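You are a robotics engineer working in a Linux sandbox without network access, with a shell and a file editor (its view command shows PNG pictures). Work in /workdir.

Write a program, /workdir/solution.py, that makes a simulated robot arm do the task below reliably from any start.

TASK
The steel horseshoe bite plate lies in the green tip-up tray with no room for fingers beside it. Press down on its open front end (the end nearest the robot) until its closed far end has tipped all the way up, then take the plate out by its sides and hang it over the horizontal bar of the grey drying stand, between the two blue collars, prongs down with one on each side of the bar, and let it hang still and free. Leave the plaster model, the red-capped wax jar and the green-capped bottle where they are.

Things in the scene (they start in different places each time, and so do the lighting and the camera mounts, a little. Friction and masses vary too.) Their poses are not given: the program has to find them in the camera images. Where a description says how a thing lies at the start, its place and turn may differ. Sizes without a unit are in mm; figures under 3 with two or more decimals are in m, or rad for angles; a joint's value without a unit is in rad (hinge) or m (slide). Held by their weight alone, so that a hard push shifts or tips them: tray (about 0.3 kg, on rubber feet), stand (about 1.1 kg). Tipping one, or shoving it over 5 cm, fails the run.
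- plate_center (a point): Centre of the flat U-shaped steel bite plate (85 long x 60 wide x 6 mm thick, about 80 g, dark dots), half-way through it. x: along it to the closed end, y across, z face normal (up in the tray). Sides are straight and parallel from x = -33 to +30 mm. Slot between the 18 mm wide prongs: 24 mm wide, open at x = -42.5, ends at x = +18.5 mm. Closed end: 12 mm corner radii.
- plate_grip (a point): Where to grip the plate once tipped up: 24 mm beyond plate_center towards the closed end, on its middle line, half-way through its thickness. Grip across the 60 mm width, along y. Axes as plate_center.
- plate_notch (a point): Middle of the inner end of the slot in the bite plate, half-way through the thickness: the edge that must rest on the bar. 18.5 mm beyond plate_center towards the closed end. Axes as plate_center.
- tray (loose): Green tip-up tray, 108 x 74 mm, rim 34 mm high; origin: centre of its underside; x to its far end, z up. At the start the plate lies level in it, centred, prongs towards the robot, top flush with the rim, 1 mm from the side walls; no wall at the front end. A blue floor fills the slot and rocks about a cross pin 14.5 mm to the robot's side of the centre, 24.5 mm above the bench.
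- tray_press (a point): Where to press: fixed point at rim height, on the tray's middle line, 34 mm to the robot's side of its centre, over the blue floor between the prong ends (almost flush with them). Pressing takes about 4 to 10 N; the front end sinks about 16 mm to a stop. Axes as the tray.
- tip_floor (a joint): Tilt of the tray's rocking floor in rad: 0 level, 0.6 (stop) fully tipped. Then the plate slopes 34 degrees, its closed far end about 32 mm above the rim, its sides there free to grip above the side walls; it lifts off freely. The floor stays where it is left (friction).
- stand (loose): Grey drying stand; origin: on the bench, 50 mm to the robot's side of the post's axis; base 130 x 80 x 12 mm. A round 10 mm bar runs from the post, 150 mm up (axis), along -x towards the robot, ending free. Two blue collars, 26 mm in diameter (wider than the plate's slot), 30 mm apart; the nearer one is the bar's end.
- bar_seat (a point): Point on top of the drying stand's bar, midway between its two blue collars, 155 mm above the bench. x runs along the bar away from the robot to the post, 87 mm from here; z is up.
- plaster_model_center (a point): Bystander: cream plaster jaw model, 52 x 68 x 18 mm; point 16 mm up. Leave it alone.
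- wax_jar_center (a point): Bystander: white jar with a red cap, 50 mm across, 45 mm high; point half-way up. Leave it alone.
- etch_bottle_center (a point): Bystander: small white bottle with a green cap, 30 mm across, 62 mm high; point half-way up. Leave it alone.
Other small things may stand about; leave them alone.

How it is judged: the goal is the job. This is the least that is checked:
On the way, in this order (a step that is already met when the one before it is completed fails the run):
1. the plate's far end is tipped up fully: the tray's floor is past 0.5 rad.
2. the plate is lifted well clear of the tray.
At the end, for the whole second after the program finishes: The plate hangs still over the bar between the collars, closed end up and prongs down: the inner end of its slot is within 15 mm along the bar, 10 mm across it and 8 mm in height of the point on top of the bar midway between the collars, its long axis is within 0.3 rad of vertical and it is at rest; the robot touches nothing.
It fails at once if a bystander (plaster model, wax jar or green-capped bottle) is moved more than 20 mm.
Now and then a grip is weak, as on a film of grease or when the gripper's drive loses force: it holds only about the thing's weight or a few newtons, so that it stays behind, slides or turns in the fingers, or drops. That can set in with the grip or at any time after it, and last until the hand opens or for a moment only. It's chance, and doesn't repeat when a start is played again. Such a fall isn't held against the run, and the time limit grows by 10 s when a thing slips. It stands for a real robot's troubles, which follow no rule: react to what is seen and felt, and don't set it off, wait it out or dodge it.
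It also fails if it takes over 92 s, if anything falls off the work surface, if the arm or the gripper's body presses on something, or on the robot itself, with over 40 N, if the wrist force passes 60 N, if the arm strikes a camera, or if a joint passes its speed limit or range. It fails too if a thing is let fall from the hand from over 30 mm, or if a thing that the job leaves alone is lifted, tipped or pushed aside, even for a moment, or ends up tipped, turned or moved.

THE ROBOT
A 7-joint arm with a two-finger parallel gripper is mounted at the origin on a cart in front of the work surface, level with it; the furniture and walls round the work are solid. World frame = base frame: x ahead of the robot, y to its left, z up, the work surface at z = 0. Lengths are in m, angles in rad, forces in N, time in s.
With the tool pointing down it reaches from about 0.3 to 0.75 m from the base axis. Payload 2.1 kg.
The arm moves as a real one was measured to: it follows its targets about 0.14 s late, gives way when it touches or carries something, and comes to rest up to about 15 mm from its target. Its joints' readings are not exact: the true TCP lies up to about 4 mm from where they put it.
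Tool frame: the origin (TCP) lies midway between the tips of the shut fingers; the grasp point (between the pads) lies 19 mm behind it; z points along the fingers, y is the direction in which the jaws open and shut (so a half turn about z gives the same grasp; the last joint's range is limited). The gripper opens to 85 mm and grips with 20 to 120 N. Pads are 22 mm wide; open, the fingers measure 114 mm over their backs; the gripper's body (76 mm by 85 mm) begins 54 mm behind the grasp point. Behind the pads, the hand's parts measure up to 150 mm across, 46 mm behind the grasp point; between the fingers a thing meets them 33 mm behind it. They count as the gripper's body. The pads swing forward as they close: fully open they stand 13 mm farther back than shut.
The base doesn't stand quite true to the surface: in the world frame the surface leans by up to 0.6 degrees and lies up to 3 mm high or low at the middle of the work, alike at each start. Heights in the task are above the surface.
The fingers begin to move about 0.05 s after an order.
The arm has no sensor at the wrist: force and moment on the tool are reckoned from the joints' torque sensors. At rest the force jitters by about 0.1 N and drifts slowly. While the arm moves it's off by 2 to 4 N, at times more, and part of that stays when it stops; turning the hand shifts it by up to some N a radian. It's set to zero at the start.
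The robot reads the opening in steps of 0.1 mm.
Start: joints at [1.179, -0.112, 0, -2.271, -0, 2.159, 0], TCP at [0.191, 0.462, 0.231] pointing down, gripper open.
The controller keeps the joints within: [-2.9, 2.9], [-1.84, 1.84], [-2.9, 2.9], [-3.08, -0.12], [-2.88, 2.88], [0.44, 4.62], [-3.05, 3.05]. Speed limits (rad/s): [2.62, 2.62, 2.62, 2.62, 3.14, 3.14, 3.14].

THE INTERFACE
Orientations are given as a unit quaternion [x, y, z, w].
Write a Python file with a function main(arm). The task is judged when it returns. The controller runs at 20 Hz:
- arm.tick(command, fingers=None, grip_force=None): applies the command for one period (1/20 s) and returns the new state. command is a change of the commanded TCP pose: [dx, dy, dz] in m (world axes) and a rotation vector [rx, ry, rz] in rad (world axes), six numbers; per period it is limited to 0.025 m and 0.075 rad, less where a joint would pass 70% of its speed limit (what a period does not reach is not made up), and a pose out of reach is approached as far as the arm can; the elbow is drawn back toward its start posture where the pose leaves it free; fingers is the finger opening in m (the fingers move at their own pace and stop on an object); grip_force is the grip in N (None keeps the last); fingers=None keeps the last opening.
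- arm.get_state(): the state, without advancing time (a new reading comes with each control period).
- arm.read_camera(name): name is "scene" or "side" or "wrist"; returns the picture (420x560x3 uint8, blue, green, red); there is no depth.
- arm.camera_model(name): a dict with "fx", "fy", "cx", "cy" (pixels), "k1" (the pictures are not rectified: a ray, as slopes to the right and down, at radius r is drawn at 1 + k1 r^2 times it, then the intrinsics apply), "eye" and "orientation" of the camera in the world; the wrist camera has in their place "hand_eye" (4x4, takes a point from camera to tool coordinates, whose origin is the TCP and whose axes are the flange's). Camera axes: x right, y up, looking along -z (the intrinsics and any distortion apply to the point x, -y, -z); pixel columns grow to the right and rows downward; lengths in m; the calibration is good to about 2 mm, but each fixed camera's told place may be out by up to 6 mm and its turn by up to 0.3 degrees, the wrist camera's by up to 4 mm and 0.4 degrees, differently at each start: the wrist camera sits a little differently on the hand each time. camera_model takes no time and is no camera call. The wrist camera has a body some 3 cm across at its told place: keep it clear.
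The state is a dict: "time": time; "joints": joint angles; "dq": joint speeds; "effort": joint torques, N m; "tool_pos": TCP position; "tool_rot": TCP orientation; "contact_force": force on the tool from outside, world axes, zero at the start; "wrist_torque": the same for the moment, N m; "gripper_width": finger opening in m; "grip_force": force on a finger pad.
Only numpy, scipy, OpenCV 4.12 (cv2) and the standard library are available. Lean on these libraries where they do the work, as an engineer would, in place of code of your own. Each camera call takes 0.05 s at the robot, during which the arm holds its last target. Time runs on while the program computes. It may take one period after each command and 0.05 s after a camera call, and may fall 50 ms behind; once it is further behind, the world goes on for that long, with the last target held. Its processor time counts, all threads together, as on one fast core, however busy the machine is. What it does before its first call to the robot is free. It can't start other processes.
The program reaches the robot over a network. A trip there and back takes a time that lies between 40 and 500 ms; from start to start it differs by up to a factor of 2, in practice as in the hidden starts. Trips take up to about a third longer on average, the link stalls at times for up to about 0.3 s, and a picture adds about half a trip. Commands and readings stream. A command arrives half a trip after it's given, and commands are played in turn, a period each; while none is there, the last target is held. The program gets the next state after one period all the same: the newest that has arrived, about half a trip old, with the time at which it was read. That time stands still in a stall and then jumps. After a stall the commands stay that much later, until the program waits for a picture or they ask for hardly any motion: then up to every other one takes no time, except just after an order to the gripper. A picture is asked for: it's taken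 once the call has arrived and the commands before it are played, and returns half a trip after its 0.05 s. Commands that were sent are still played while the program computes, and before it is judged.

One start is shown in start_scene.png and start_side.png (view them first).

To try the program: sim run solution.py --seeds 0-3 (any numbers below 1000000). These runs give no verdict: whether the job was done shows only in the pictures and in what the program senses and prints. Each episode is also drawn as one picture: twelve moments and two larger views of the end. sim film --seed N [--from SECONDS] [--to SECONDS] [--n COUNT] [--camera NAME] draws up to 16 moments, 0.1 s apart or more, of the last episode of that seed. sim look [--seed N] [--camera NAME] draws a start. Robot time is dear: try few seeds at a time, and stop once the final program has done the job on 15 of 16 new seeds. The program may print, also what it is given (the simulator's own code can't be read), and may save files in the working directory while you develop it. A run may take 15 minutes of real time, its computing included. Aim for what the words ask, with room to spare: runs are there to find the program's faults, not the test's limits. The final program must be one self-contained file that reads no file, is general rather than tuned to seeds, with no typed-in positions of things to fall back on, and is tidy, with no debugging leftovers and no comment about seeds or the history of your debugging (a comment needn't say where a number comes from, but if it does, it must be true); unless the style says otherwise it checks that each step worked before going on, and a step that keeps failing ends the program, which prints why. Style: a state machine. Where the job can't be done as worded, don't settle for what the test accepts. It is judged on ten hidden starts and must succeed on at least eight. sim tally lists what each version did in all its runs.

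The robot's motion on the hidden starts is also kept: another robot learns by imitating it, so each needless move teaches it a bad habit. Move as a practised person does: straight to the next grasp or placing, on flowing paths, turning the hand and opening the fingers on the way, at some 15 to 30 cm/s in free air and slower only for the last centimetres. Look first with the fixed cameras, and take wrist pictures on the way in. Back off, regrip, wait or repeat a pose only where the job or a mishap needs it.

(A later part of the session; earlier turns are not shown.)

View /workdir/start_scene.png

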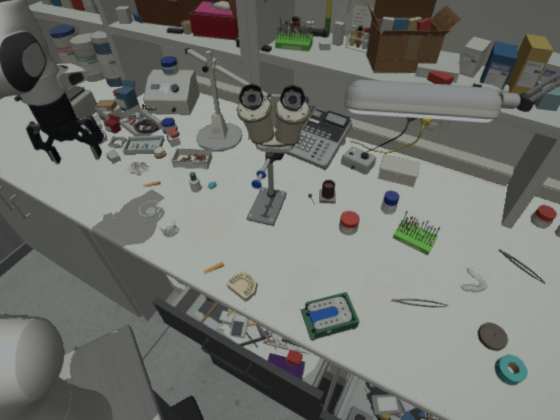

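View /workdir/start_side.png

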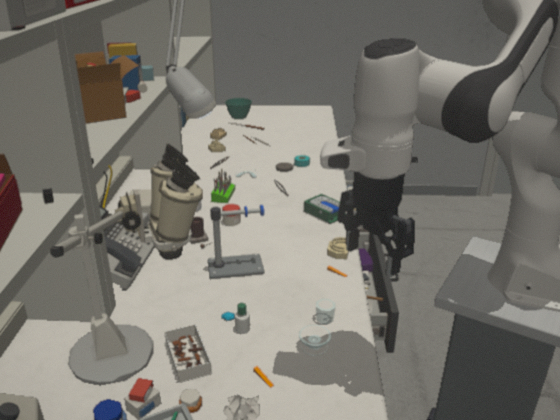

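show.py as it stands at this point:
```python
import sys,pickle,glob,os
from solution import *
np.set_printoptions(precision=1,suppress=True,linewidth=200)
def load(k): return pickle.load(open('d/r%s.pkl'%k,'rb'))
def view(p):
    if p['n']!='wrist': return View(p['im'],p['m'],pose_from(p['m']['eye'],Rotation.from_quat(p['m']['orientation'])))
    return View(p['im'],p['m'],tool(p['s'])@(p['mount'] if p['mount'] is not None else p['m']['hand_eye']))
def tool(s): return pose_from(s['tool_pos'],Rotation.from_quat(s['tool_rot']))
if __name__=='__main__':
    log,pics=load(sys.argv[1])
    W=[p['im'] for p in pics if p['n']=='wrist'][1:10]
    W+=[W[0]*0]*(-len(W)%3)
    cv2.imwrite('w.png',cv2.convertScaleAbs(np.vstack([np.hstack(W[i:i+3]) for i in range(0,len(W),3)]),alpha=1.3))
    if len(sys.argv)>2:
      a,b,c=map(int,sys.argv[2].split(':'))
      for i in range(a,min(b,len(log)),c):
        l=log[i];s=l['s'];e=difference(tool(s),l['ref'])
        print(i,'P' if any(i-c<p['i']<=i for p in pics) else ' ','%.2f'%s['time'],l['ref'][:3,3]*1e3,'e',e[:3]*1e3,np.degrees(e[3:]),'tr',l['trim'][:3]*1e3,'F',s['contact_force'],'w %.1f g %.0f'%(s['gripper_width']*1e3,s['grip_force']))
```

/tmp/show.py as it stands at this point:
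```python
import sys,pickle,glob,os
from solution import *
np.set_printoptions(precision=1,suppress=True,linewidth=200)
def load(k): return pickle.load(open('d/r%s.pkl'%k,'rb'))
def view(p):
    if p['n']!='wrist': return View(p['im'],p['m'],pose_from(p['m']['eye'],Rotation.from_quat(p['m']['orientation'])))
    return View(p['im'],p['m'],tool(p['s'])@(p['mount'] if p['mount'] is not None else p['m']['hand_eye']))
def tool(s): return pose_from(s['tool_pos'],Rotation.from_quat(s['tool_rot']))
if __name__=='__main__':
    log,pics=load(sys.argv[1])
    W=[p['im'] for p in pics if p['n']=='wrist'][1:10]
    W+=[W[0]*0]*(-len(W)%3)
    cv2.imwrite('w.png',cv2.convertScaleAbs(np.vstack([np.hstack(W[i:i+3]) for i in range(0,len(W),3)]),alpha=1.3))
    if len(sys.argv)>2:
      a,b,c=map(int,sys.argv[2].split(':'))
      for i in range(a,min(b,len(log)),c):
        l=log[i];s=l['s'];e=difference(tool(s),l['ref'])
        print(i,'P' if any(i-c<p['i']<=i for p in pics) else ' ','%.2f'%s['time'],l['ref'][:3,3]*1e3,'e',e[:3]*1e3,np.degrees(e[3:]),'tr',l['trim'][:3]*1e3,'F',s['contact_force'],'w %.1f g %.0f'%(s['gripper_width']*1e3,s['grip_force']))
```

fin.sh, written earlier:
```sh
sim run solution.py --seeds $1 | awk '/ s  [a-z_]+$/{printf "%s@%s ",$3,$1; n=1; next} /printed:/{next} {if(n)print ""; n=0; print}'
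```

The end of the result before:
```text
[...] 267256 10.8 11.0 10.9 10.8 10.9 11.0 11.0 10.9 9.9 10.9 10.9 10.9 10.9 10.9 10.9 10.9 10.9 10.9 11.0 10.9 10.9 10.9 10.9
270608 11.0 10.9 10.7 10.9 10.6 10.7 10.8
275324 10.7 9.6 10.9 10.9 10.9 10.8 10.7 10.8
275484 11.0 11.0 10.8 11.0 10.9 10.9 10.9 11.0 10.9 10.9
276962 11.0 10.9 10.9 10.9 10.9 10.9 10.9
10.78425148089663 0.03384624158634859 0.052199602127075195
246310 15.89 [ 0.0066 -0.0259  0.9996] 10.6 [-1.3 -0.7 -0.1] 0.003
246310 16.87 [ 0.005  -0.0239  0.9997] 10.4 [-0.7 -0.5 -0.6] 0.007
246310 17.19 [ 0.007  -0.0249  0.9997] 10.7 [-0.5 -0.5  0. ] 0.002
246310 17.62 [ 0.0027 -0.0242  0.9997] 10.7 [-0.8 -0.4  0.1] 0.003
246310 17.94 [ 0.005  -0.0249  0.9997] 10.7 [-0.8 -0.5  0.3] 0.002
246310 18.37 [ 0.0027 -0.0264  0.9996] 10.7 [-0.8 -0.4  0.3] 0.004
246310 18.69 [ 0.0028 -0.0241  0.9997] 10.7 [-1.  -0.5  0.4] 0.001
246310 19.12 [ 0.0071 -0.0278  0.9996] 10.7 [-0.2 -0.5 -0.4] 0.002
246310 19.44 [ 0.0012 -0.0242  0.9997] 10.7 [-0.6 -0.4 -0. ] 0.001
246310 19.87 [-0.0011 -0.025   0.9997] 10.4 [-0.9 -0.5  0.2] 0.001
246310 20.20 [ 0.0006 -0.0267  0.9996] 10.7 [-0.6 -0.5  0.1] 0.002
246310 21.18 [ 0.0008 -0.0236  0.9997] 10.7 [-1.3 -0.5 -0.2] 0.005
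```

```bash
cd /workdir; python3 - <<'E'
from show import *
n=bad=0
for f in sorted(glob.glob('d/r*.pkl')):
    log,pics=pickle.load(open(f,'rb'))
    for p in [pics[2]]+[p for p in pics if p['held'] is not None][:2]:
        v=view(p)
        for c in ((.75,.42,.02),(.55,.45,.02),(.3,.4,.02)):
            P=find_plate(v,np.array(c),.25);n+=1
            if P is not None and (p['held'] is None or np.linalg.norm(P[:3,3]-p['s']['tool_pos'])>.04): bad+=1;print(f,c,P[:3,3])
print(n,bad)
E
sh fin.sh 200-207 | grep -v drawn
```

```text
168 0
seed 200: ran (17.54 s, 0.24 s of it while the program computed)
  peaks (forces smoothed over 0.04 s; joint_speed as a share of its limit): {'wrist_N': 20.86, 'joint_speed': 0.45}
survey@0.0 approach@0.6 press@3.9 inspect@6.2 grip@7.8 carry@8.9 align@11.1 lower@11.6 centre@13.0 release@13.8 verify@15.2 
    the plate hangs still: its notch is [-0.3 -0.5  0.7] mm along, across and above the seat, its axis 0.008 rad from vertical
seed 201: ran (18.56 s, 0.2 s of it while the program computed)
  peaks (forces smoothed over 0.04 s; joint_speed as a share of its limit): {'wrist_N': 20.33, 'joint_speed': 0.57}
survey@0.0 approach@0.7 press@4.3 inspect@6.6 grip@8.3 carry@9.5 align@11.8 lower@12.6 centre@14.3 release@14.7 verify@16.1 
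    the plate hangs still: its notch is [ 0.9 -0.6  0.9] mm along, across and above the seat, its axis 0.029 rad from vertical
seed 202: ran (17.07 s, 0.19 s of it while the program computed)
  peaks (forces smoothed over 0.04 s; joint_speed as a share of its limit): {'wrist_N': 22.19, 'joint_speed': 0.38}
survey@0.0 approach@0.7 press@3.7 inspect@6.0 grip@7.6 carry@8.7 align@11.0 lower@11.4 centre@12.9 release@13.3 verify@14.7 
    the plate hangs still: its notch is [-0.3 -0.3  1.1] mm along, across and above the seat, its axis 0.032 rad from vertical
seed 203: ran (20.96 s, 0.22 s of it while the program computed)
  peaks (forces smoothed over 0.04 s; joint_speed as a share of its limit): {'wrist_N': 16.57, 'joint_speed': 0.4}
survey@0.0 approach@0.7 press@4.5 inspect@6.9 grip@8.5 carry@9.6 align@12.2 lower@12.6 centre@14.3 release@15.1 verify@16.4 
    the plate hangs still: its notch is [-0.4 -0.6  0.6] mm along, across and above the seat, its axis 0.027 rad from vertical
seed 204: ran (17.82 s, 0.15 s of it while the program computed)
  peaks (forces smoothed over 0.04 s; joint_speed as a share of its limit): {'wrist_N': 20.63, 'joint_speed': 0.44}
survey@0.0 approach@0.7 press@4.0 inspect@6.4 grip@8.0 carry@9.2 align@11.7 lower@12.2 centre@13.6 release@14.0 verify@15.4 
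    the plate hangs still: its notch is [-0.6  0.1  0.5] mm along, across and above the seat, its axis 0.030 rad from vertical
seed 205: ran (22.97 s, 0.28 s of it while the program computed)
  peaks (forces smoothed over 0.04 s; joint_speed as a share of its limit): {'wrist_N': 18.59, 'joint_speed': 0.28}
survey@0.0 approach@0.9 press@4.6 inspect@7.0 grip@8.7 carry@10.0 align@12.2 lower@12.7 centre@14.2 release@16.9 verify@18.4 
    the plate hangs still: its notch is [-0.1  1.9  0.6] mm along, across and above the seat, its axis 0.128 rad from vertical
seed 206: ran (18.2 s, 0.21 s of it while the program computed)
  peaks (forces smoothed over 0.04 s; joint_speed as a share of its limit): {'wrist_N': 21.01, 'joint_speed': 0.58}
survey@0.0 approach@0.7 press@4.3 inspect@6.6 grip@8.3 carry@9.5 align@11.6 lower@12.2 centre@13.7 release@14.1 verify@15.5 
    the plate hangs still: its notch is [-0.2 -1.1 -0.2] mm along, across and above the seat, its axis 0.054 rad from vertical
seed 207: ran (18.57 s, 0.27 s of it while the program computed)
  peaks (forces smoothed over 0.04 s; joint_speed as a share of its limit): {'wrist_N': 20.29, 'joint_speed': 0.35}
survey@0.0 approach@0.6 press@4.0 inspect@6.3 grip@7.9 carry@9.0 align@11.1 lower@11.5 centre@13.0 release@13.4 verify@14.8 
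    the plate hangs still: its notch is [-0.4 -0.6  0.7] mm along, across and above the seat, its axis 0.015 rad from vertical
8 run
```

```bash
cd /workdir && cat fin.sh && sh fin.sh 208-215 | grep -v drawn
```

```bash
cd /workdir && cat solution.py
```

```text
sim run solution.py --seeds $1 | awk '/ s  [a-z_]+$/{printf "%s@%s ",$3,$1; n=1; next} /printed:/{next} {if(n)print ""; n=0; print}'
seed 208: ran (21.62 s, 0.18 s of it while the program computed)
  peaks (forces smoothed over 0.04 s; joint_speed as a share of its limit): {'wrist_N': 21.06, 'joint_speed': 0.27}
survey@0.0 approach@0.8 press@4.3 inspect@6.7 grip@8.4 carry@9.6 align@11.8 lower@12.2 centre@14.1 release@16.0 verify@17.5 
    the plate hangs still: its notch is [-0.7  0.3  0.6] mm along, across and above the seat, its axis 0.029 rad from vertical
seed 209: ran (23.19 s, 0.21 s of it while the program computed)
  peaks (forces smoothed over 0.04 s; joint_speed as a share of its limit): {'wrist_N': 20.98, 'joint_speed': 0.32}
survey@0.0 approach@1.0 press@4.6 inspect@7.0 grip@8.7 carry@10.0 align@12.2 lower@12.8 centre@14.8 release@17.9 verify@19.4 
    the plate hangs still: its notch is [-0.8 -0.5  1. ] mm along, across and above the seat, its axis 0.017 rad from vertical
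seed 210: ran (20.32 s, 0.17 s of it while the program computed)
  peaks (forces smoothed over 0.04 s; joint_speed as a share of its limit): {'wrist_N': 24.02, 'joint_speed': 0.46}
survey@0.0 approach@0.9 press@4.6 inspect@7.0 grip@8.8 carry@10.2 align@13.0 lower@13.7 centre@15.6 release@16.2 verify@17.6 
    the plate hangs still: its notch is [-1.6 -1.9  1.3] mm along, across and above the seat, its axis 0.008 rad from vertical
seed 211: ran (22.47 s, 0.18 s of it while the program computed)
  peaks (forces smoothed over 0.04 s; joint_speed as a share of its limit): {'wrist_N': 22.57, 'joint_speed': 0.39}
survey@0.0 approach@1.0 press@4.5 inspect@7.0 grip@8.8 carry@10.1 align@12.0 lower@12.6 centre@14.7 release@15.2 verify@16.7 
    the plate hangs still: its notch is [-0.5  0.5  0.6] mm along, across and above the seat, its axis 0.044 rad from vertical
seed 212: ran (21.63 s, 0.16 s of it while the program computed)
  peaks (forces smoothed over 0.04 s; joint_speed as a share of its limit): {'wrist_N': 23.08, 'joint_speed': 0.45}
survey@0.0 approach@0.9 press@4.4 inspect@6.7 grip@8.6 carry@10.2 align@12.6 lower@13.3 centre@15.3 release@16.4 verify@17.9 
    the plate hangs still: its notch is [-0.6  0.7  1.8] mm along, across and above the seat, its axis 0.071 rad from vertical
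seed 213: ran (22.92 s, 0.23 s of it while the program computed)
  peaks (forces smoothed over 0.04 s; joint_speed as a share of its limit): {'wrist_N': 19.58, 'joint_speed': 0.39}
survey@0.0 approach@1.0 press@4.8 inspect@7.3 grip@9.1 carry@10.4 align@12.9 lower@13.5 centre@15.1 release@17.6 verify@19.1 
    the plate hangs still: its notch is [-0.6  0.1  0.6] mm along, across and above the seat, its axis 0.026 rad from vertical
seed 214: ran (19.36 s, 0.27 s of it while the program computed)
  peaks (forces smoothed over 0.04 s; joint_speed as a share of its limit): {'wrist_N': 21.25, 'joint_speed': 0.5}
survey@0.0 approach@0.7 press@4.4 inspect@6.8 grip@8.7 carry@10.3 align@12.6 lower@13.2 centre@14.6 release@15.5 verify@16.9 
    the plate hangs still: its notch is [-0.   0.3  1.5] mm along, across and above the seat, its axis 0.018 rad from vertical
seed 215: ran (18.48 s, 0.18 s of it while the program computed)
  peaks (forces smoothed over 0.04 s; joint_speed as a share of its limit): {'wrist_N': 23.58, 'joint_speed': 0.39}
survey@0.0 approach@0.8 press@4.0 inspect@6.4 grip@8.1 carry@9.3 align@11.6 lower@12.1 centre@14.0 release@14.5 verify@15.9 
    the plate hangs still: its notch is [ 0.2 -0.3  1. ] mm along, across and above the seat, its axis 0.022 rad from vertical
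8 run
```

```text
"""Tip the bite plate up in its tray, take it by its sides and hang it on the drying stand.

The fixed cameras find the tray and the stand. The wrist camera then measures the plate (from its
dots) and the stand (from its collars) on the way in. Poses are 4x4 matrices; units are m, rad, N.
"""
from collections import Counter, deque

import cv2
import numpy as np
from scipy.interpolate import BPoly
from scipy.linalg import null_space
from scipy.optimize import least_squares
from scipy.spatial.distance import cdist
from scipy.spatial.transform import Rotation, Slerp

MM = 1e-3
DT = 0.05
UP = np.array([0.0, 0.0, 1.0])

# Plate, in the frame of plate_center.
PLATE_WIDTH = 60 * MM
PLATE_GRIP = np.array([24, 0, 0]) * MM
PLATE_NOTCH = np.array([18.5, 0, 0]) * MM
PLATE_CORNERS = np.array([(x, y, 0) for x in (-42.5, 0, 42.5) for y in (-25, 25)]) * MM
DOTS = np.array([(x, y, 3) for y in (21, -21) for x in (-28, -16, -4, 8)]
                + [(30, y, 3) for y in (14, 0, -14)]) * MM
DOT_SIZE = 4.8 * MM

# Tray, in its own frame.
TRAY_SIZE = np.array([108, 74, 34]) * MM
RIM = TRAY_SIZE[2]
PLATE_LEVEL = np.array([0, 0, 31]) * MM
TRAY_PRESS = np.array([-34, 0, 34]) * MM
TRAY_PIN = np.array([-14.5, 0, 24.5]) * MM
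FLOOR_STOP = 0.6

# Stand, in the frame of bar_seat.
SEAT_HEIGHT = 155 * MM
BAR_RADIUS = 5 * MM
COLLAR_RADIUS = 12.85 * MM
COLLAR_FACES = np.array([(-22.5, -16), (16, 20.3)]) * MM
STAND_BASE = np.array([37, 0, -155]) * MM
STAND_BASE_SIZE = np.array([130, 80, 12]) * MM
STAND_SKELETON = np.array([(x, 0, -5) for x in range(-20, 88, 12)]
                          + [(87, 0, z) for z in range(0, -150, -15)]) * MM

# Hand and wrist, in the tool frame. Balls are (centre, radius).
PAD_HALF = 11 * MM
PAD_SETBACK_OPEN = 13 * MM
PAD_SETBACK_GRIP = 5.4 * MM
PAD_TIPS = np.array([(x, y * MM, -PAD_SETBACK_GRIP) for x in (-PAD_HALF, PAD_HALF) for y in (-44, -31, 31, 44)])
HAND_BALLS = np.array([(0, -42, -15, 18), (0, 42, -15, 18), (0, -50, -65, 28), (0, 50, -65, 28),
                       (0, 0, -100, 50), (-74, 0, -144, 28), (0, 0, -180, 55)]) * MM
WRIST_BALLS = np.array([(50, 50, -225, 32), (0, 0, -250, 52), (0, 0, -300, 52), (0, 0, -345, 48)]) * MM

# The arm's room: its reach from shoulder to wrist, and balls round the fixed furniture that overhangs
# the bench (the lamp and the microscope's head).
SHOULDER = np.array([0, 0, 0.333])
WRIST_REACH = 0.685
FURNITURE = np.r_[np.linspace((775, 190, 350, 45), (1010, 15, 350, 45), 20),
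                  np.linspace((625, 420, 250, 55), (670, 440, 110, 45), 4),
                  np.linspace((700, 360, 250, 55), (720, 400, 110, 45), 4)] * MM

# Choices. A hand's pitch is positive when its fingers point away from the robot. The more the hand leans
# the other way to grip, the less pitch it needs to hang the plate; past EASY_PITCH the wrist nears a singularity.
PRESS_PITCH = -0.25
GRIP_PITCH = -0.5
EASY_PITCH = 0.5
LEAST_PITCH = 0.2
MAX_PLATE_LEAN = 0.7
OPEN = 85 * MM
AJAR = PLATE_WIDTH + 14 * MM
GRIP_FORCE = 70.0
PRESS_FORCE = 9.0
CRUISE = 0.28


class StepFailed(Exception):
    """The job can't go on."""


# ---------------------------------------------------------------- geometry

def pose(position=(0, 0, 0), yaw=0.0, pitch=0.0):
    """A frame whose x axis heads along yaw and rises by pitch."""
    frame = np.eye(4)
    frame[:3, :3] = Rotation.from_euler("ZY", [yaw, -pitch]).as_matrix()
    frame[:3, 3] = position
    return frame


def pose_from(position, rotation):
    frame = pose(position)
    frame[:3, :3] = rotation.as_matrix()
    return frame


def hand_pose(position, yaw, pitch):
    return pose(position, yaw, pitch) @ np.diag([1.0, -1.0, -1.0, 1.0])


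def apply(frame, points):
    return np.asarray(points, float) @ frame[:3, :3].T + frame[:3, 3]


def shifted(frame, offset):
    return pose(offset) @ frame


def backed_off(tool, distance):
    return tool @ pose((0, 0, -distance))


def yaw_of(frame):
    """Heading, read from the y axis so that it holds at any pitch."""
    return np.arctan2(-frame[0, 1], frame[1, 1])


def pitch_of(frame):
    return np.arctan2(frame[2, 0], frame[2, 2])


def difference(to, start):
    """Translation and rotation vector, in world axes, that take start to `to`."""
    turn = Rotation.from_matrix(to[:3, :3] @ start[:3, :3].T)
    return np.r_[to[:3, 3] - start[:3, 3], turn.as_rotvec()]


def displaced(frame, twist):
    turn = Rotation.from_rotvec(twist[3:]) * Rotation.from_matrix(frame[:3, :3])
    return pose_from(frame[:3, 3] + twist[:3], turn)


# ---------------------------------------------------------------- vision

class View:
    """A picture and the pose of its camera (OpenCV axes: x right, y down, z ahead)."""

    def __init__(self, image, model, frame):
        self.image = image
        self.frame = frame @ np.diag([1.0, -1.0, -1.0, 1.0])
        self.matrix = np.array([[model["fx"], 0, model["cx"]], [0, model["fy"], model["cy"]], [0, 0, 1]])
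        self.distortion = np.array([model["k1"], 0, 0, 0])

    def project(self, points):
        local = apply(np.linalg.inv(self.frame), points)
        slope = np.clip(local[..., :2] / np.maximum(local[..., 2:], 0.01), -1.5, 1.5)
        slope = slope * (1 + self.distortion[0] * np.sum(slope ** 2, -1, keepdims=True))
        return slope * np.diag(self.matrix)[:2] + self.matrix[:2, 2]

    def on_level(self, pixels, height):
        """Where the pixels' rays meet a horizontal plane."""
        slope = cv2.undistortPoints(np.reshape(pixels, (-1, 1, 2)).astype(float), self.matrix, self.distortion)
        rays = np.c_[slope[:, 0], np.ones(len(slope))] @ self.frame[:3, :3].T
        return self.frame[:3, 3] + rays * (height - self.frame[2, 3]) / rays[:, 2:]

    def scale_at(self, point):
        """Pixels per metre."""
        return self.matrix[0, 0] / max(apply(np.linalg.inv(self.frame), point)[2], 0.08)

    def blueness(self, relative=True):
        """Excess of blue; the relative form is alike in light and shade, the other is linear across an edge."""
        blue, green, red = cv2.split(cv2.GaussianBlur(self.image.astype(np.float32), (0, 0), 0.6))
        return np.maximum(blue - np.maximum(green, red), 0) / (blue + 20 if relative else 1)

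    def greenness(self):
        blue, green, red = cv2.split(self.image.astype(np.float32))
        return np.maximum(green - np.maximum(red, 0.9 * blue), 0) / (green + 20)

    def grey(self):
        return cv2.GaussianBlur(cv2.cvtColor(self.image, cv2.COLOR_BGR2GRAY).astype(np.float32), (0, 0), 0.7)


def sample(image, pixels):
    """Bilinear samples at pixels of shape (n, m, 2); zero outside the image."""
    return cv2.remap(image, pixels.astype(np.float32), None, cv2.INTER_LINEAR)


def within_reach(points):
    distance = np.linalg.norm(points[..., :2], axis=-1)
    return (distance > 0.25) & (distance < 0.85)


def find_tray(view):
    """The tray's pose, from the blue floor that shows in the plate's slot and the green rim round it."""
    count, labels, stats, _ = cv2.connectedComponentsWithStats(np.uint8(view.blueness() > 0.15))
    green = view.greenness()
    rim = np.array([(x, y, 34) for x in range(-35, 50, 10) for y in (-35, 35)]) * MM
    best, best_score = None, 0.4
    for label in 1 + np.flatnonzero(stats[1:, cv2.CC_STAT_AREA] > 60):
        points = view.on_level(np.argwhere(labels == label)[:, ::-1], RIM)
        middle = points.mean(0)
        spread, axes = np.linalg.eigh(np.cov(points[:, :2].T))
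        if not (within_reach(middle) and 12 * MM < np.sqrt(spread[1]) < 26 * MM):
            continue
        along = axes[:, 1] * np.sign(axes[:, 1] @ middle[:2])
        tray = pose(np.r_[middle[:2] + 14 * MM * along, 0], np.arctan2(along[1], along[0]))
        score = np.mean(sample(cv2.dilate(green, None), view.project(apply(tray, rim))[None]) > 0.08)
        if score > best_score:
            best, best_score = tray, score
    return best


def find_stand(scene, side):
    """The pose of bar_seat: two blue collars at the bar's height on which both fixed cameras agree."""
    blue = np.minimum(scene.blueness(), 0.3)
    side_blue = cv2.dilate(np.minimum(side.blueness(), 0.3), np.ones((13, 11)))
    points = scene.on_level(np.argwhere(blue > 0.1)[:, ::-1], SEAT_HEIGHT - BAR_RADIUS)
    points = points[within_reach(points) & (sample(side_blue, side.project(points)[None])[0] > 0.07)]
    if not len(points):
        return None
    points = points[::1 + len(points) // 300]
    turns = np.arange(-1.3, 1.31, 0.1)
    yaws = (np.arctan2(points[:, 1], points[:, 0])[:, None] + turns).ravel()
    along = np.c_[np.cos(yaws), np.sin(yaws), np.zeros_like(yaws)][:, None]
    across = np.cross(UP, along)
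    spacing = np.ptp(COLLAR_FACES.mean(1))
    near = np.repeat(points, len(turns), 0)[:, None]
    angles = np.linspace(0, 2 * np.pi, 6, endpoint=False)[:, None]
    ring = np.cos(angles) * across + np.sin(angles) * UP
    scores = []
    for centre in (near, near + spacing * along):
        inside = sample(blue, scene.project(centre + 0.7 * COLLAR_RADIUS * ring)).mean(1)
        outside = sample(blue, scene.project(centre + 1.7 * COLLAR_RADIUS * ring)).mean(1)
        scores.append(np.minimum(inside - outside, sample(side_blue, side.project(centre))[:, 0]))
    score = np.minimum(*scores) + 0.3 * np.maximum(*scores)
    best = np.argmax(score)
    if score[best] < 0.04:
        return None
    seat = pose(near[best, 0] + 0.5 * spacing * along[best, 0] + BAR_RADIUS * UP, yaws[best])
    fitted = fit_collars(scene, seat, 8 * MM, height_doubt=0.1 * MM)
    return seat if fitted is None else fitted


def fit_collars(view, seat, reach, height_doubt=3 * MM, near_only=False):
    """Move the seat, by up to about reach, until the collars' outlines lie on the edges of the blue.

    With near_only, for when the plate hides the far collar, the bar's heading is kept.
    """
    angles = np.linspace(0, 2 * np.pi, 32, endpoint=False)
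    normals = np.c_[np.cos(angles), np.sin(angles)]
    rims = np.array([[(x, *(COLLAR_RADIUS * n - (0, BAR_RADIUS))) for x in faces for n in normals]
                     for faces in COLLAR_FACES[:1 if near_only else 2]])
    scale = view.scale_at(seat[:3, 3])

    def moved(x):
        return pose(seat[:3, 3] + x[:3] * MM, yaw_of(seat) + x[3] / 50)

    def outside(x, pixels):
        """Signed distance of each pixel from each collar's outline."""
        support = (view.project(apply(moved(x), rims)) @ normals.T).max(1)
        return ((pixels @ normals.T)[None] - support[:, None]).max(2)

    def misfit(x, pixels):
        return np.r_[outside(x, pixels).min(0) + inset, 0.7 * x[2] * MM / height_doubt, 10 * x[3] * near_only]

    zoom = 3
    inset = 0.7  # pixels by which the traced edge lies inside the true one
    blue = view.blueness()
    pixels = np.argwhere(blue > 0.1)[:, ::-1]
    pixels = pixels[np.linalg.norm(pixels - view.project(seat[:3, 3]), axis=1) < (35 * MM + reach) * scale]
    if len(pixels) < 20:
        return None
    level = 0.45 * np.percentile(blue[pixels[:, 1], pixels[:, 0]], 75)
    low, high = np.maximum(pixels.min(0) - 3, 0), pixels.max(0) + 4
    window = np.s_[low[1]:high[1], low[0]:high[0]]
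    excess, around = view.blueness(relative=False)[window], np.ones((5, 5))
    patch = excess / (cv2.dilate(excess, around) + 1) * (cv2.dilate(blue[window], around) > 1.3 * level)
    mask = np.uint8(cv2.resize(patch, None, fx=zoom, fy=zoom) > 0.48)

    drawn = view.project(apply(seat, rims))
    origin = drawn.min((0, 1)) - 3
    template = np.zeros(np.int32(np.ptp(drawn, axis=(0, 1)) + 7)[::-1], np.float32)
    for outline in drawn:
        cv2.fillConvexPoly(template, cv2.convexHull(np.int32(np.rint(outline - origin))), 1.0)
    template -= 0.4 * cv2.dilate(template, None, iterations=3)
    match = cv2.filter2D(np.float32(blue > level), -1, template, anchor=(0, 0), borderType=cv2.BORDER_CONSTANT)
    allowed = cv2.circle(np.zeros(blue.shape, np.uint8), np.int32(origin), int(reach * scale) + 1, 1, -1)
    slide = np.array(cv2.minMaxLoc(match, allowed)[3]) - origin
    if near_only:
        start = view.frame[:3, :2] @ slide / scale
    else:
        start = view.on_level(view.project(seat[:3, 3]) + slide, seat[2, 3])[0] - seat[:3, 3]
    x = np.r_[start / MM, 0]

    contours = cv2.findContours(mask, cv2.RETR_LIST, cv2.CHAIN_APPROX_NONE)[0]
    edge = (np.concatenate(contours)[:, 0] + 0.5) / zoom - 0.5 + low
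    edge = edge[np.abs(outside(x, edge).min(0)) < 5 * MM * scale]
    if len(edge) < 30:
        return None
    edge = edge[::1 + len(edge) // 150]
    for softness in (1.5, 0.4):
        x += least_squares(lambda change: misfit(x + change, edge), np.zeros(4), x_scale=3.0, loss="cauchy",
                           f_scale=softness, xtol=1e-3, ftol=1e-3, max_nfev=12).x
    on_outline = np.abs(outside(x, edge) + inset) < 1.0
    return moved(x) if on_outline.mean(1).min() > 0.23 else None


def wrist_mount(image, model, opening):
    """The wrist camera's pose on the hand, shifted so that the open fingertips project where they are seen."""
    told = model["hand_eye"]
    view = View(image, model, told)
    shade = np.sqrt(view.grey())
    steps = np.arange(-16, 16.01, 0.25)

    def edge_offset(points, normal):
        profile = sample(shade, points[:, None] + steps[:, None] * normal).mean(0)
        rise = profile[4:] - profile[:-4]
        peak = np.clip(np.argmax(rise), 4, len(rise) - 5)
        near = slice(peak - 4, peak + 5)
        return np.average(steps[2:-2][near], weights=np.maximum(rise[near], 1e-3))

    corners, seen = [], []
    for side in (-1, 1):
        corner = np.array([-PAD_HALF, side * opening / 2, -PAD_SETBACK_OPEN])
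        pixel, far = view.project([corner, corner + (2 * PAD_HALF, 0, 0)])
        inward = np.array([np.sign(view.matrix[0, 2] - pixel[0]), 0])
        upward = np.array([0, -1])
        slide = np.zeros(2)
        for _ in range(2):
            face = pixel + slide + np.linspace(0.3, 0.6, 8)[:, None] * (far - pixel)
            slide += edge_offset(face, inward) * inward
            tip = pixel + slide - np.linspace(4, 12, 8)[:, None] * inward
            slide += edge_offset(tip, upward) * upward
        corners.append(corner)
        seen.append(pixel + slide)
    fit = least_squares(lambda x: (view.project(corners - x * MM) - seen).ravel(), np.zeros(3))
    return shifted(told, fit.x * MM) if np.abs(fit.x).max() < 7 and fit.cost < 3 else told


def find_dots(view, centre, radius):
    """Centres of the dark round spots of about a plate dot's size near a point, the likeliest first."""
    scale = view.scale_at(centre)
    size = DOT_SIZE * scale
    grey = view.grey() + 8
    span = int(0.8 * size + 1) * 2 + 1
    ground = cv2.morphologyEx(grey, cv2.MORPH_CLOSE, cv2.getStructuringElement(cv2.MORPH_ELLIPSE, (span, span)))
    depth = 1 - grey / ground
    angles = np.linspace(0, 2 * np.pi, 16, endpoint=False)
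    ring = 0.85 * size * np.c_[np.cos(angles), np.sin(angles)]
    spots = np.zeros((0, 3))
    for level in (0.3, 0.19, 0.11):
        _, labels, stats, centres = cv2.connectedComponentsWithStats(np.uint8(depth > level), connectivity=4)
< truncated lines 344-686 >
...y or the stand's base below each point."""
        heights = np.full(len(points), self.tray[2, 3])
        for frame, size in ((self.tray, TRAY_SIZE), (self.seat @ pose(STAND_BASE), STAND_BASE_SIZE)):
            over = np.all(np.abs(apply(np.linalg.inv(frame), points)[:, :2]) < size[:2] / 2 + 2 * MM, axis=1)
            heights[over] = self.tray[2, 3] + size[2]
        return heights

    def travel(self, goal, rise=0.0, drop=0.0, turning=(0.0, 1.0), **options):
        """Leave upwards and arrive from above, on the lowest arc that keeps clear of the stand."""
        start, end = self.servo.reference[:3, 3], goal[:3, 3]
        for extra in np.arange(0, 0.31, 0.03):
            leave = [(2 * start + end) / 3 + extra * UP]
            if rise:
                leave = [start + 0.5 * rise * UP, start + (rise + extra) * UP]
            arrive = np.r_[0.8 * end[:2] + 0.2 * start[:2], end[2] + drop + extra]
            path = self.servo.curve(goal, [*leave, arrive], turning)
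            gaps = [self.stand_gap(tool) for tool in path[::-4]]
            if min(gaps) > min(45 * MM, gaps[0] - 5 * MM, gaps[-1] - 5 * MM):
                break
        return self.servo.follow(path, **options)

    def press_poses(self):
        """The pose with the shut fingertips' far edge on tray_press, and the one above it to look from.

        The hand leans, so that this edge is the lower one, as far as there is room for.
        """
        for pitch in np.linspace(PRESS_PITCH, 0, 6):
            touch = hand_pose(apply(self.tray, TRAY_PRESS), yaw_of(self.tray), pitch) @ pose((-PAD_HALF, 0, 0))
            hover = touch @ pose((15 * MM, 0, -70 * MM))
            if all(map(self.has_room, (touch, hover, shifted(hover, 40 * MM * UP)))):
                break
        return touch, hover

    def grip_pose(self):
        """The pads on the plate's sides at plate_grip, as deep as what lies below allows.

        The hand leans as far as there is room for. Returns the pose, and whether the fingertips have
        to go all the way down to the ground.
        """
        slope = np.arcsin(self.plate[2, 0])
        usual = GRIP_PITCH + max(slope - FLOOR_STOP, 0)
        for pitch in usual + np.arange(0, 0.61, 0.04):
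            tool = self.plate @ hand_pose(PLATE_GRIP, 0, pitch - slope) @ pose((0, 0, PAD_SETBACK_GRIP + 10 * MM))
            corners = apply(tool, PAD_TIPS)
            short = (self.ground_under(corners) - corners[:, 2]).max()
            grounded = short > 0 and slope < 0.3
            if short > 0:
                tool = backed_off(tool, min(short / -tool[2, 2], 12 * MM))
            if grounded:
                tool = shifted(tool, -10 * MM * self.plate[:3, 0] - 3 * MM * UP)
            passed = (tool, backed_off(tool, 35 * MM), shifted(tool, 60 * MM * UP))
            if all(map(self.has_room, passed)):
                return tool, grounded
        raise StepFailed("there is no room for the hand to grip the plate where it lies")

    def hang_pose(self, back=0.0):
        """The tool pose that has the plate upright, its notch on the seat or drawn back so far along its axis.

        If the grip would need an awkward pitch of the hand, the plate leans and rights itself when let go.
        """
        from_notch = pose(-PLATE_NOTCH) @ np.linalg.inv(self.held)
        fingers = (pose(pitch=np.pi / 2) @ from_notch)[:3, 2]
        pitch = np.arctan2(fingers[0], -fingers[2])
        chosen = max(np.clip(pitch, LEAST_PITCH, EASY_PITCH), pitch - MAX_PLATE_LEAN)
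        plate = self.seat @ pose(pitch=np.pi / 2 + chosen - pitch)
        return shifted(plate @ from_notch, back * plate[:3, 0])

    # States

    def survey(self):
        """Find the tray and the stand with the fixed cameras."""
        scene, side = self.fixed_view("scene"), self.fixed_view("side")
        self.mount = wrist_mount(*self.servo.picture("wrist"), self.servo.width)
        self.tray, self.seat = find_tray(scene), find_stand(scene, side)
        if self.tray is None or self.seat is None:
            print("the tray or the stand is not seen")
            return self.survey
        return self.approach

    def approach(self):
        """Go above the tray and measure it from the plate that lies level in it."""
        self.travel(self.press_poses()[1], drop=0.1, fingers=(0.055, 0.3))
        plate = self.look_for_plate(apply(self.tray, PLATE_LEVEL))
        if plate is None:
            raise StepFailed("the plate is not seen in the tray")
        tray = pose(plate[:3, 3] - PLATE_LEVEL, yaw_of(plate))
        # The scene camera's error at the tray holds for the stand too.
        self.seat = shifted(self.seat, (tray[:3, 3] - self.tray[:3, 3]) * (1, 1, 0))
        self.tray = tray
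        return self.press

    def press(self):
        """Push the floor's front end down until it stands on its stop."""
        servo, touch = self.servo, self.press_poses()[0]
        above = shifted(touch, 5 * MM * UP)
        servo.follow(servo.curve(above, [above[:3, 3] + 25 * MM * UP]), speed=0.15, fingers=(0.0, 0.0))
        unloaded = servo.force[2]

        def on_stop():
            sunk, push = touch[2, 3] - servo.tool[2, 3], servo.force[2] - unloaded
            return push > 2 * PRESS_FORCE or (push > PRESS_FORCE and sunk > 14 * MM)

        servo.follow(servo.curve(shifted(touch, -60 * MM * UP)), speed=0.035, until=on_stop, touching=True)
        return self.inspect

    def inspect(self):
        """Rise and open on the way to the plate's far end, and see that it has tipped all the way."""
        servo = self.servo
        self.plate = self.tray @ pose(TRAY_PIN, pitch=FLOOR_STOP) @ pose(PLATE_LEVEL - TRAY_PIN)
        ready = backed_off(self.grip_pose()[0], 35 * MM)
        above = self.press_poses()[0][:3, 3] + 25 * MM * UP
        servo.follow(servo.curve(ready, [above, above + 15 * MM * UP]), speed=0.18, fingers=(OPEN, 0.55), touching=True)
        plate = self.look_for_plate(self.plate[:3, 3])
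        if plate is None:
            raise StepFailed("the plate is not seen after the press")
        if pitch_of(plate) < FLOOR_STOP - 0.06:
            print(f"the plate has tipped by only {pitch_of(plate):.2f} rad")
            return self.press
        self.plate = pose(plate[:3, 3], yaw_of(plate), pitch_of(plate))
        return self.grip

    def grip(self):
        """Slide the pads down beside the plate and close them."""
        servo = self.servo
        goal, grounded = self.grip_pose()
        path = servo.curve(goal, [backed_off(goal, 20 * MM)[:3, 3]] * 2, (0, 0.6))
        servo.follow(path, speed=0.1, fingers=(AJAR, 0.0), touching=grounded)
        servo.settle(np.inf if grounded else 2.8 * MM, touching=grounded)
        for _ in range(3):
            firm = servo.hold(1.2, fingers=0.0, until=self.grip_firm, touching=True)
            if abs(servo.width - PLATE_WIDTH) > 6 * MM:
                print("the fingers have missed the plate")
                return self.search
            if firm:
                self.held = np.linalg.inv(servo.tool) @ self.plate
                between_collars = np.all(np.abs(self.notch_offset(self.plate)) < 16 * MM)
                return self.lower if between_collars else self.carry
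            print("the grip is weak")
            servo.hold(1.0, fingers=AJAR, until=self.fingers_clear, touching=True)
        raise StepFailed("the grip stays weak")

    def carry(self):
        """Lift straight up and swing the plate upright, to where its prongs are just above the bar."""
        servo = self.servo
        if self.plate[2, 3] > 0.1:
            # It has caught on the wrong part of the bar, and comes off along its slot.
            servo.follow(servo.curve(shifted(servo.reference, 80 * MM * self.plate[:3, 0])), speed=0.12)
        rise = max(0.24 - servo.reference[2, 3], 0.03)
        if not self.travel(self.hang_pose(90 * MM), rise, 0.03, turning=(0.1, 0.95), until=self.plate_lost):
            return self.search
        return self.align

    def align(self):
        """Measure the plate in the hand and the collars, in one picture."""
        servo, view = self.servo, self.wrist_view(4 * MM)
        if self.plate_lost():
            return self.search
        held, seat = self.plate_in_hand(view), self.seat_in(view)
        if held is None or seat is None:
            print("the plate or the collars are not seen")
            aside = 0.1 * (-1) ** self.visits["align"]
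            servo.follow(servo.curve(displaced(self.hang_pose(105 * MM), np.r_[0, 0, 0, aside * UP])))
            return self.align
        self.held, self.seat = held, seat
        ready = self.hang_pose(90 * MM)
        if np.linalg.norm(difference(ready, servo.reference)[3:]) > 0.3:
            print("the plate is not square to the bar")
            servo.follow(servo.curve(ready), until=self.plate_lost)
            return self.align
        return self.lower

    def lower(self):
        """Bring the slot down over the bar until the notch rests on it, and measure it against the near collar."""
        servo = self.servo
        back = np.clip(np.linalg.norm(self.notch_offset(servo.tool @ self.held)) - 15 * MM, 6 * MM, 75 * MM)
        unloaded = servo.force[2]
        servo.follow(servo.curve(self.hang_pose(), [self.hang_pose(back)[:3, 3]] * 3, (0, 0.5)), speed=0.15,
                     until=lambda: self.plate_lost() or servo.force[2] - unloaded > 7, touching=True)
        servo.settle(touching=True)
        before, view = servo.tool, self.wrist_view_now()
        if abs(difference(servo.tool, before)[:3] @ self.seat[:3, 1]) > 0.4 * MM:
            # The hand was still creeping, so the reading doesn't belong to that picture.
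            view = self.wrist_view_now()
        if self.plate_lost():
            return self.search
        held, seat = self.plate_in_hand(view), fit_collars(view, self.seat, 10 * MM, near_only=True)
        if held is not None and seat is not None:
            self.held, self.seat = held, seat
            if np.all(np.abs(self.notch_offset(servo.tool @ held)) < np.array([12, 7, 25]) * MM):
                return self.centre
        print("the slot has not gone over the bar")
        servo.follow(servo.curve(self.hang_pose(90 * MM)), speed=0.15, until=self.plate_lost)
        return self.align

    def centre(self):
        """Slide the notch's middle onto the bar: 2 mm to one side, the slippery plate may slide askew."""
        servo = self.servo
        if self.notch_offset(servo.tool @ self.held)[2] > 6 * MM:
            print("the notch is not down on the bar")
            servo.settle(5 * MM)
            return self.lower
        servo.follow(servo.curve(self.hang_pose()), speed=0.03, touching=True)
        servo.hold(servo.delay * DT, touching=True)
        for tolerance in (0.6 * MM, 1.0 * MM):
            if servo.settle(tolerance, self.seat[:3, 1], touching=True):
                return self.search if self.plate_lost() else self.release
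        print("the notch does not come to the middle")
        return self.lower

    def release(self):
        """Ease the fingers apart, so that the plate doesn't swing, and draw them back along their own line."""
        servo = self.servo
        self.plate, self.held = servo.tool @ self.held, None
        for opening in np.linspace(servo.width, PLATE_WIDTH + 4 * MM, 8):
            servo.hold(DT, fingers=opening, touching=True)
        if not servo.hold(1.5, fingers=OPEN, until=self.fingers_clear, touching=True):
            raise StepFailed("the fingers don't open")
        servo.follow(servo.curve(backed_off(servo.reference, 65 * MM)), speed=0.2, touching=True)
        return self.verify

    def verify(self):
        """Watch the plate until three pictures in a row show it hanging in the same place."""
        sightings = deque(maxlen=3)
        for count in range(40):
            plate = self.look_for_plate(self.plate[:3, 3])
            if plate is None:
                return self.search
            self.plate = plate
            sightings.append(plate)
            swing = max(np.linalg.norm(plate[:3, 0] - earlier[:3, 0]) for earlier in sightings)
            if len(sightings) == 3 and swing < 0.008:
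                break
            # Uneven gaps, so that the pictures can't keep step with a swing.
            self.servo.hold(0.1 * (count % 2))
        else:
            raise StepFailed("the plate does not come to rest")
        if not self.hangs(plate):
            print("the plate does not hang right")
            return self.reach
        print(f"the plate hangs still: its notch is {np.round(self.notch_offset(plate) / MM, 1)} mm along, across and "
              f"above the seat, its axis {np.arccos(plate[2, 0]):.3f} rad from vertical")
        return None

    def search(self):
        """The plate is not in the hand: let go, and look down at where it must have come to rest."""
        servo = self.servo
        spot = servo.tool[:3, 3] * (1, 1, 0) + 20 * MM * UP
        self.held = None
        print("the plate is not in the hand")
        servo.hold(1.0, fingers=OPEN, until=self.fingers_clear, touching=True)
        if servo.reference[2, 3] < 0.1 or self.stand_gap(servo.reference) < 25 * MM:
            servo.follow(servo.curve(backed_off(servo.reference, 60 * MM)), speed=0.2)
        outward = spot * (1, 1, 0) / np.linalg.norm(spot[:2])
        heading, left = np.arctan2(spot[1], spot[0]), np.cross(UP, outward)
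        for offset in (None, 0 * left, -0.08 * outward + 0.08 * left, -0.08 * outward - 0.08 * left):
            if offset is not None:
                self.travel(hand_pose(spot + offset - 0.03 * outward + 0.2 * UP, heading, 0.0))
            view = self.wrist_view()
            plate = find_plate(view, self.seat[:3, 3]) if self.stand_gap(servo.tool) < 0.12 else None
            if plate is None:
                plate = find_plate(view, spot, 0.1)
            if plate is None:
                plate = find_plate(view, spot, 0.25)
            if plate is not None:
                self.plate = plate
                return self.verify if self.hangs(plate) else self.reach
        raise StepFailed("the fallen plate is not found")

    def reach(self):
        """Go to the plate where it now lies and measure it from close by."""
        in_tray = np.linalg.inv(self.tray) @ self.plate
        if np.all(np.abs(in_tray[:3, 3] - PLATE_LEVEL) < np.array([10, 4, 6]) * MM) and abs(yaw_of(in_tray)) < 0.1:
            print("the plate lies level in the tray again")
            return self.approach
        self.travel(backed_off(self.grip_pose()[0], 35 * MM), drop=0.06, turning=(0, 0.8), fingers=(OPEN, 0.0))
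        plate = self.look_for_plate(self.plate[:3, 3])
        if plate is None:
            return self.search
        self.plate = plate
        return self.grip


def main(arm):
    try:
        Job(arm).run()
    except StepFailed as reason:
        print(f"stopped: {reason}")
```

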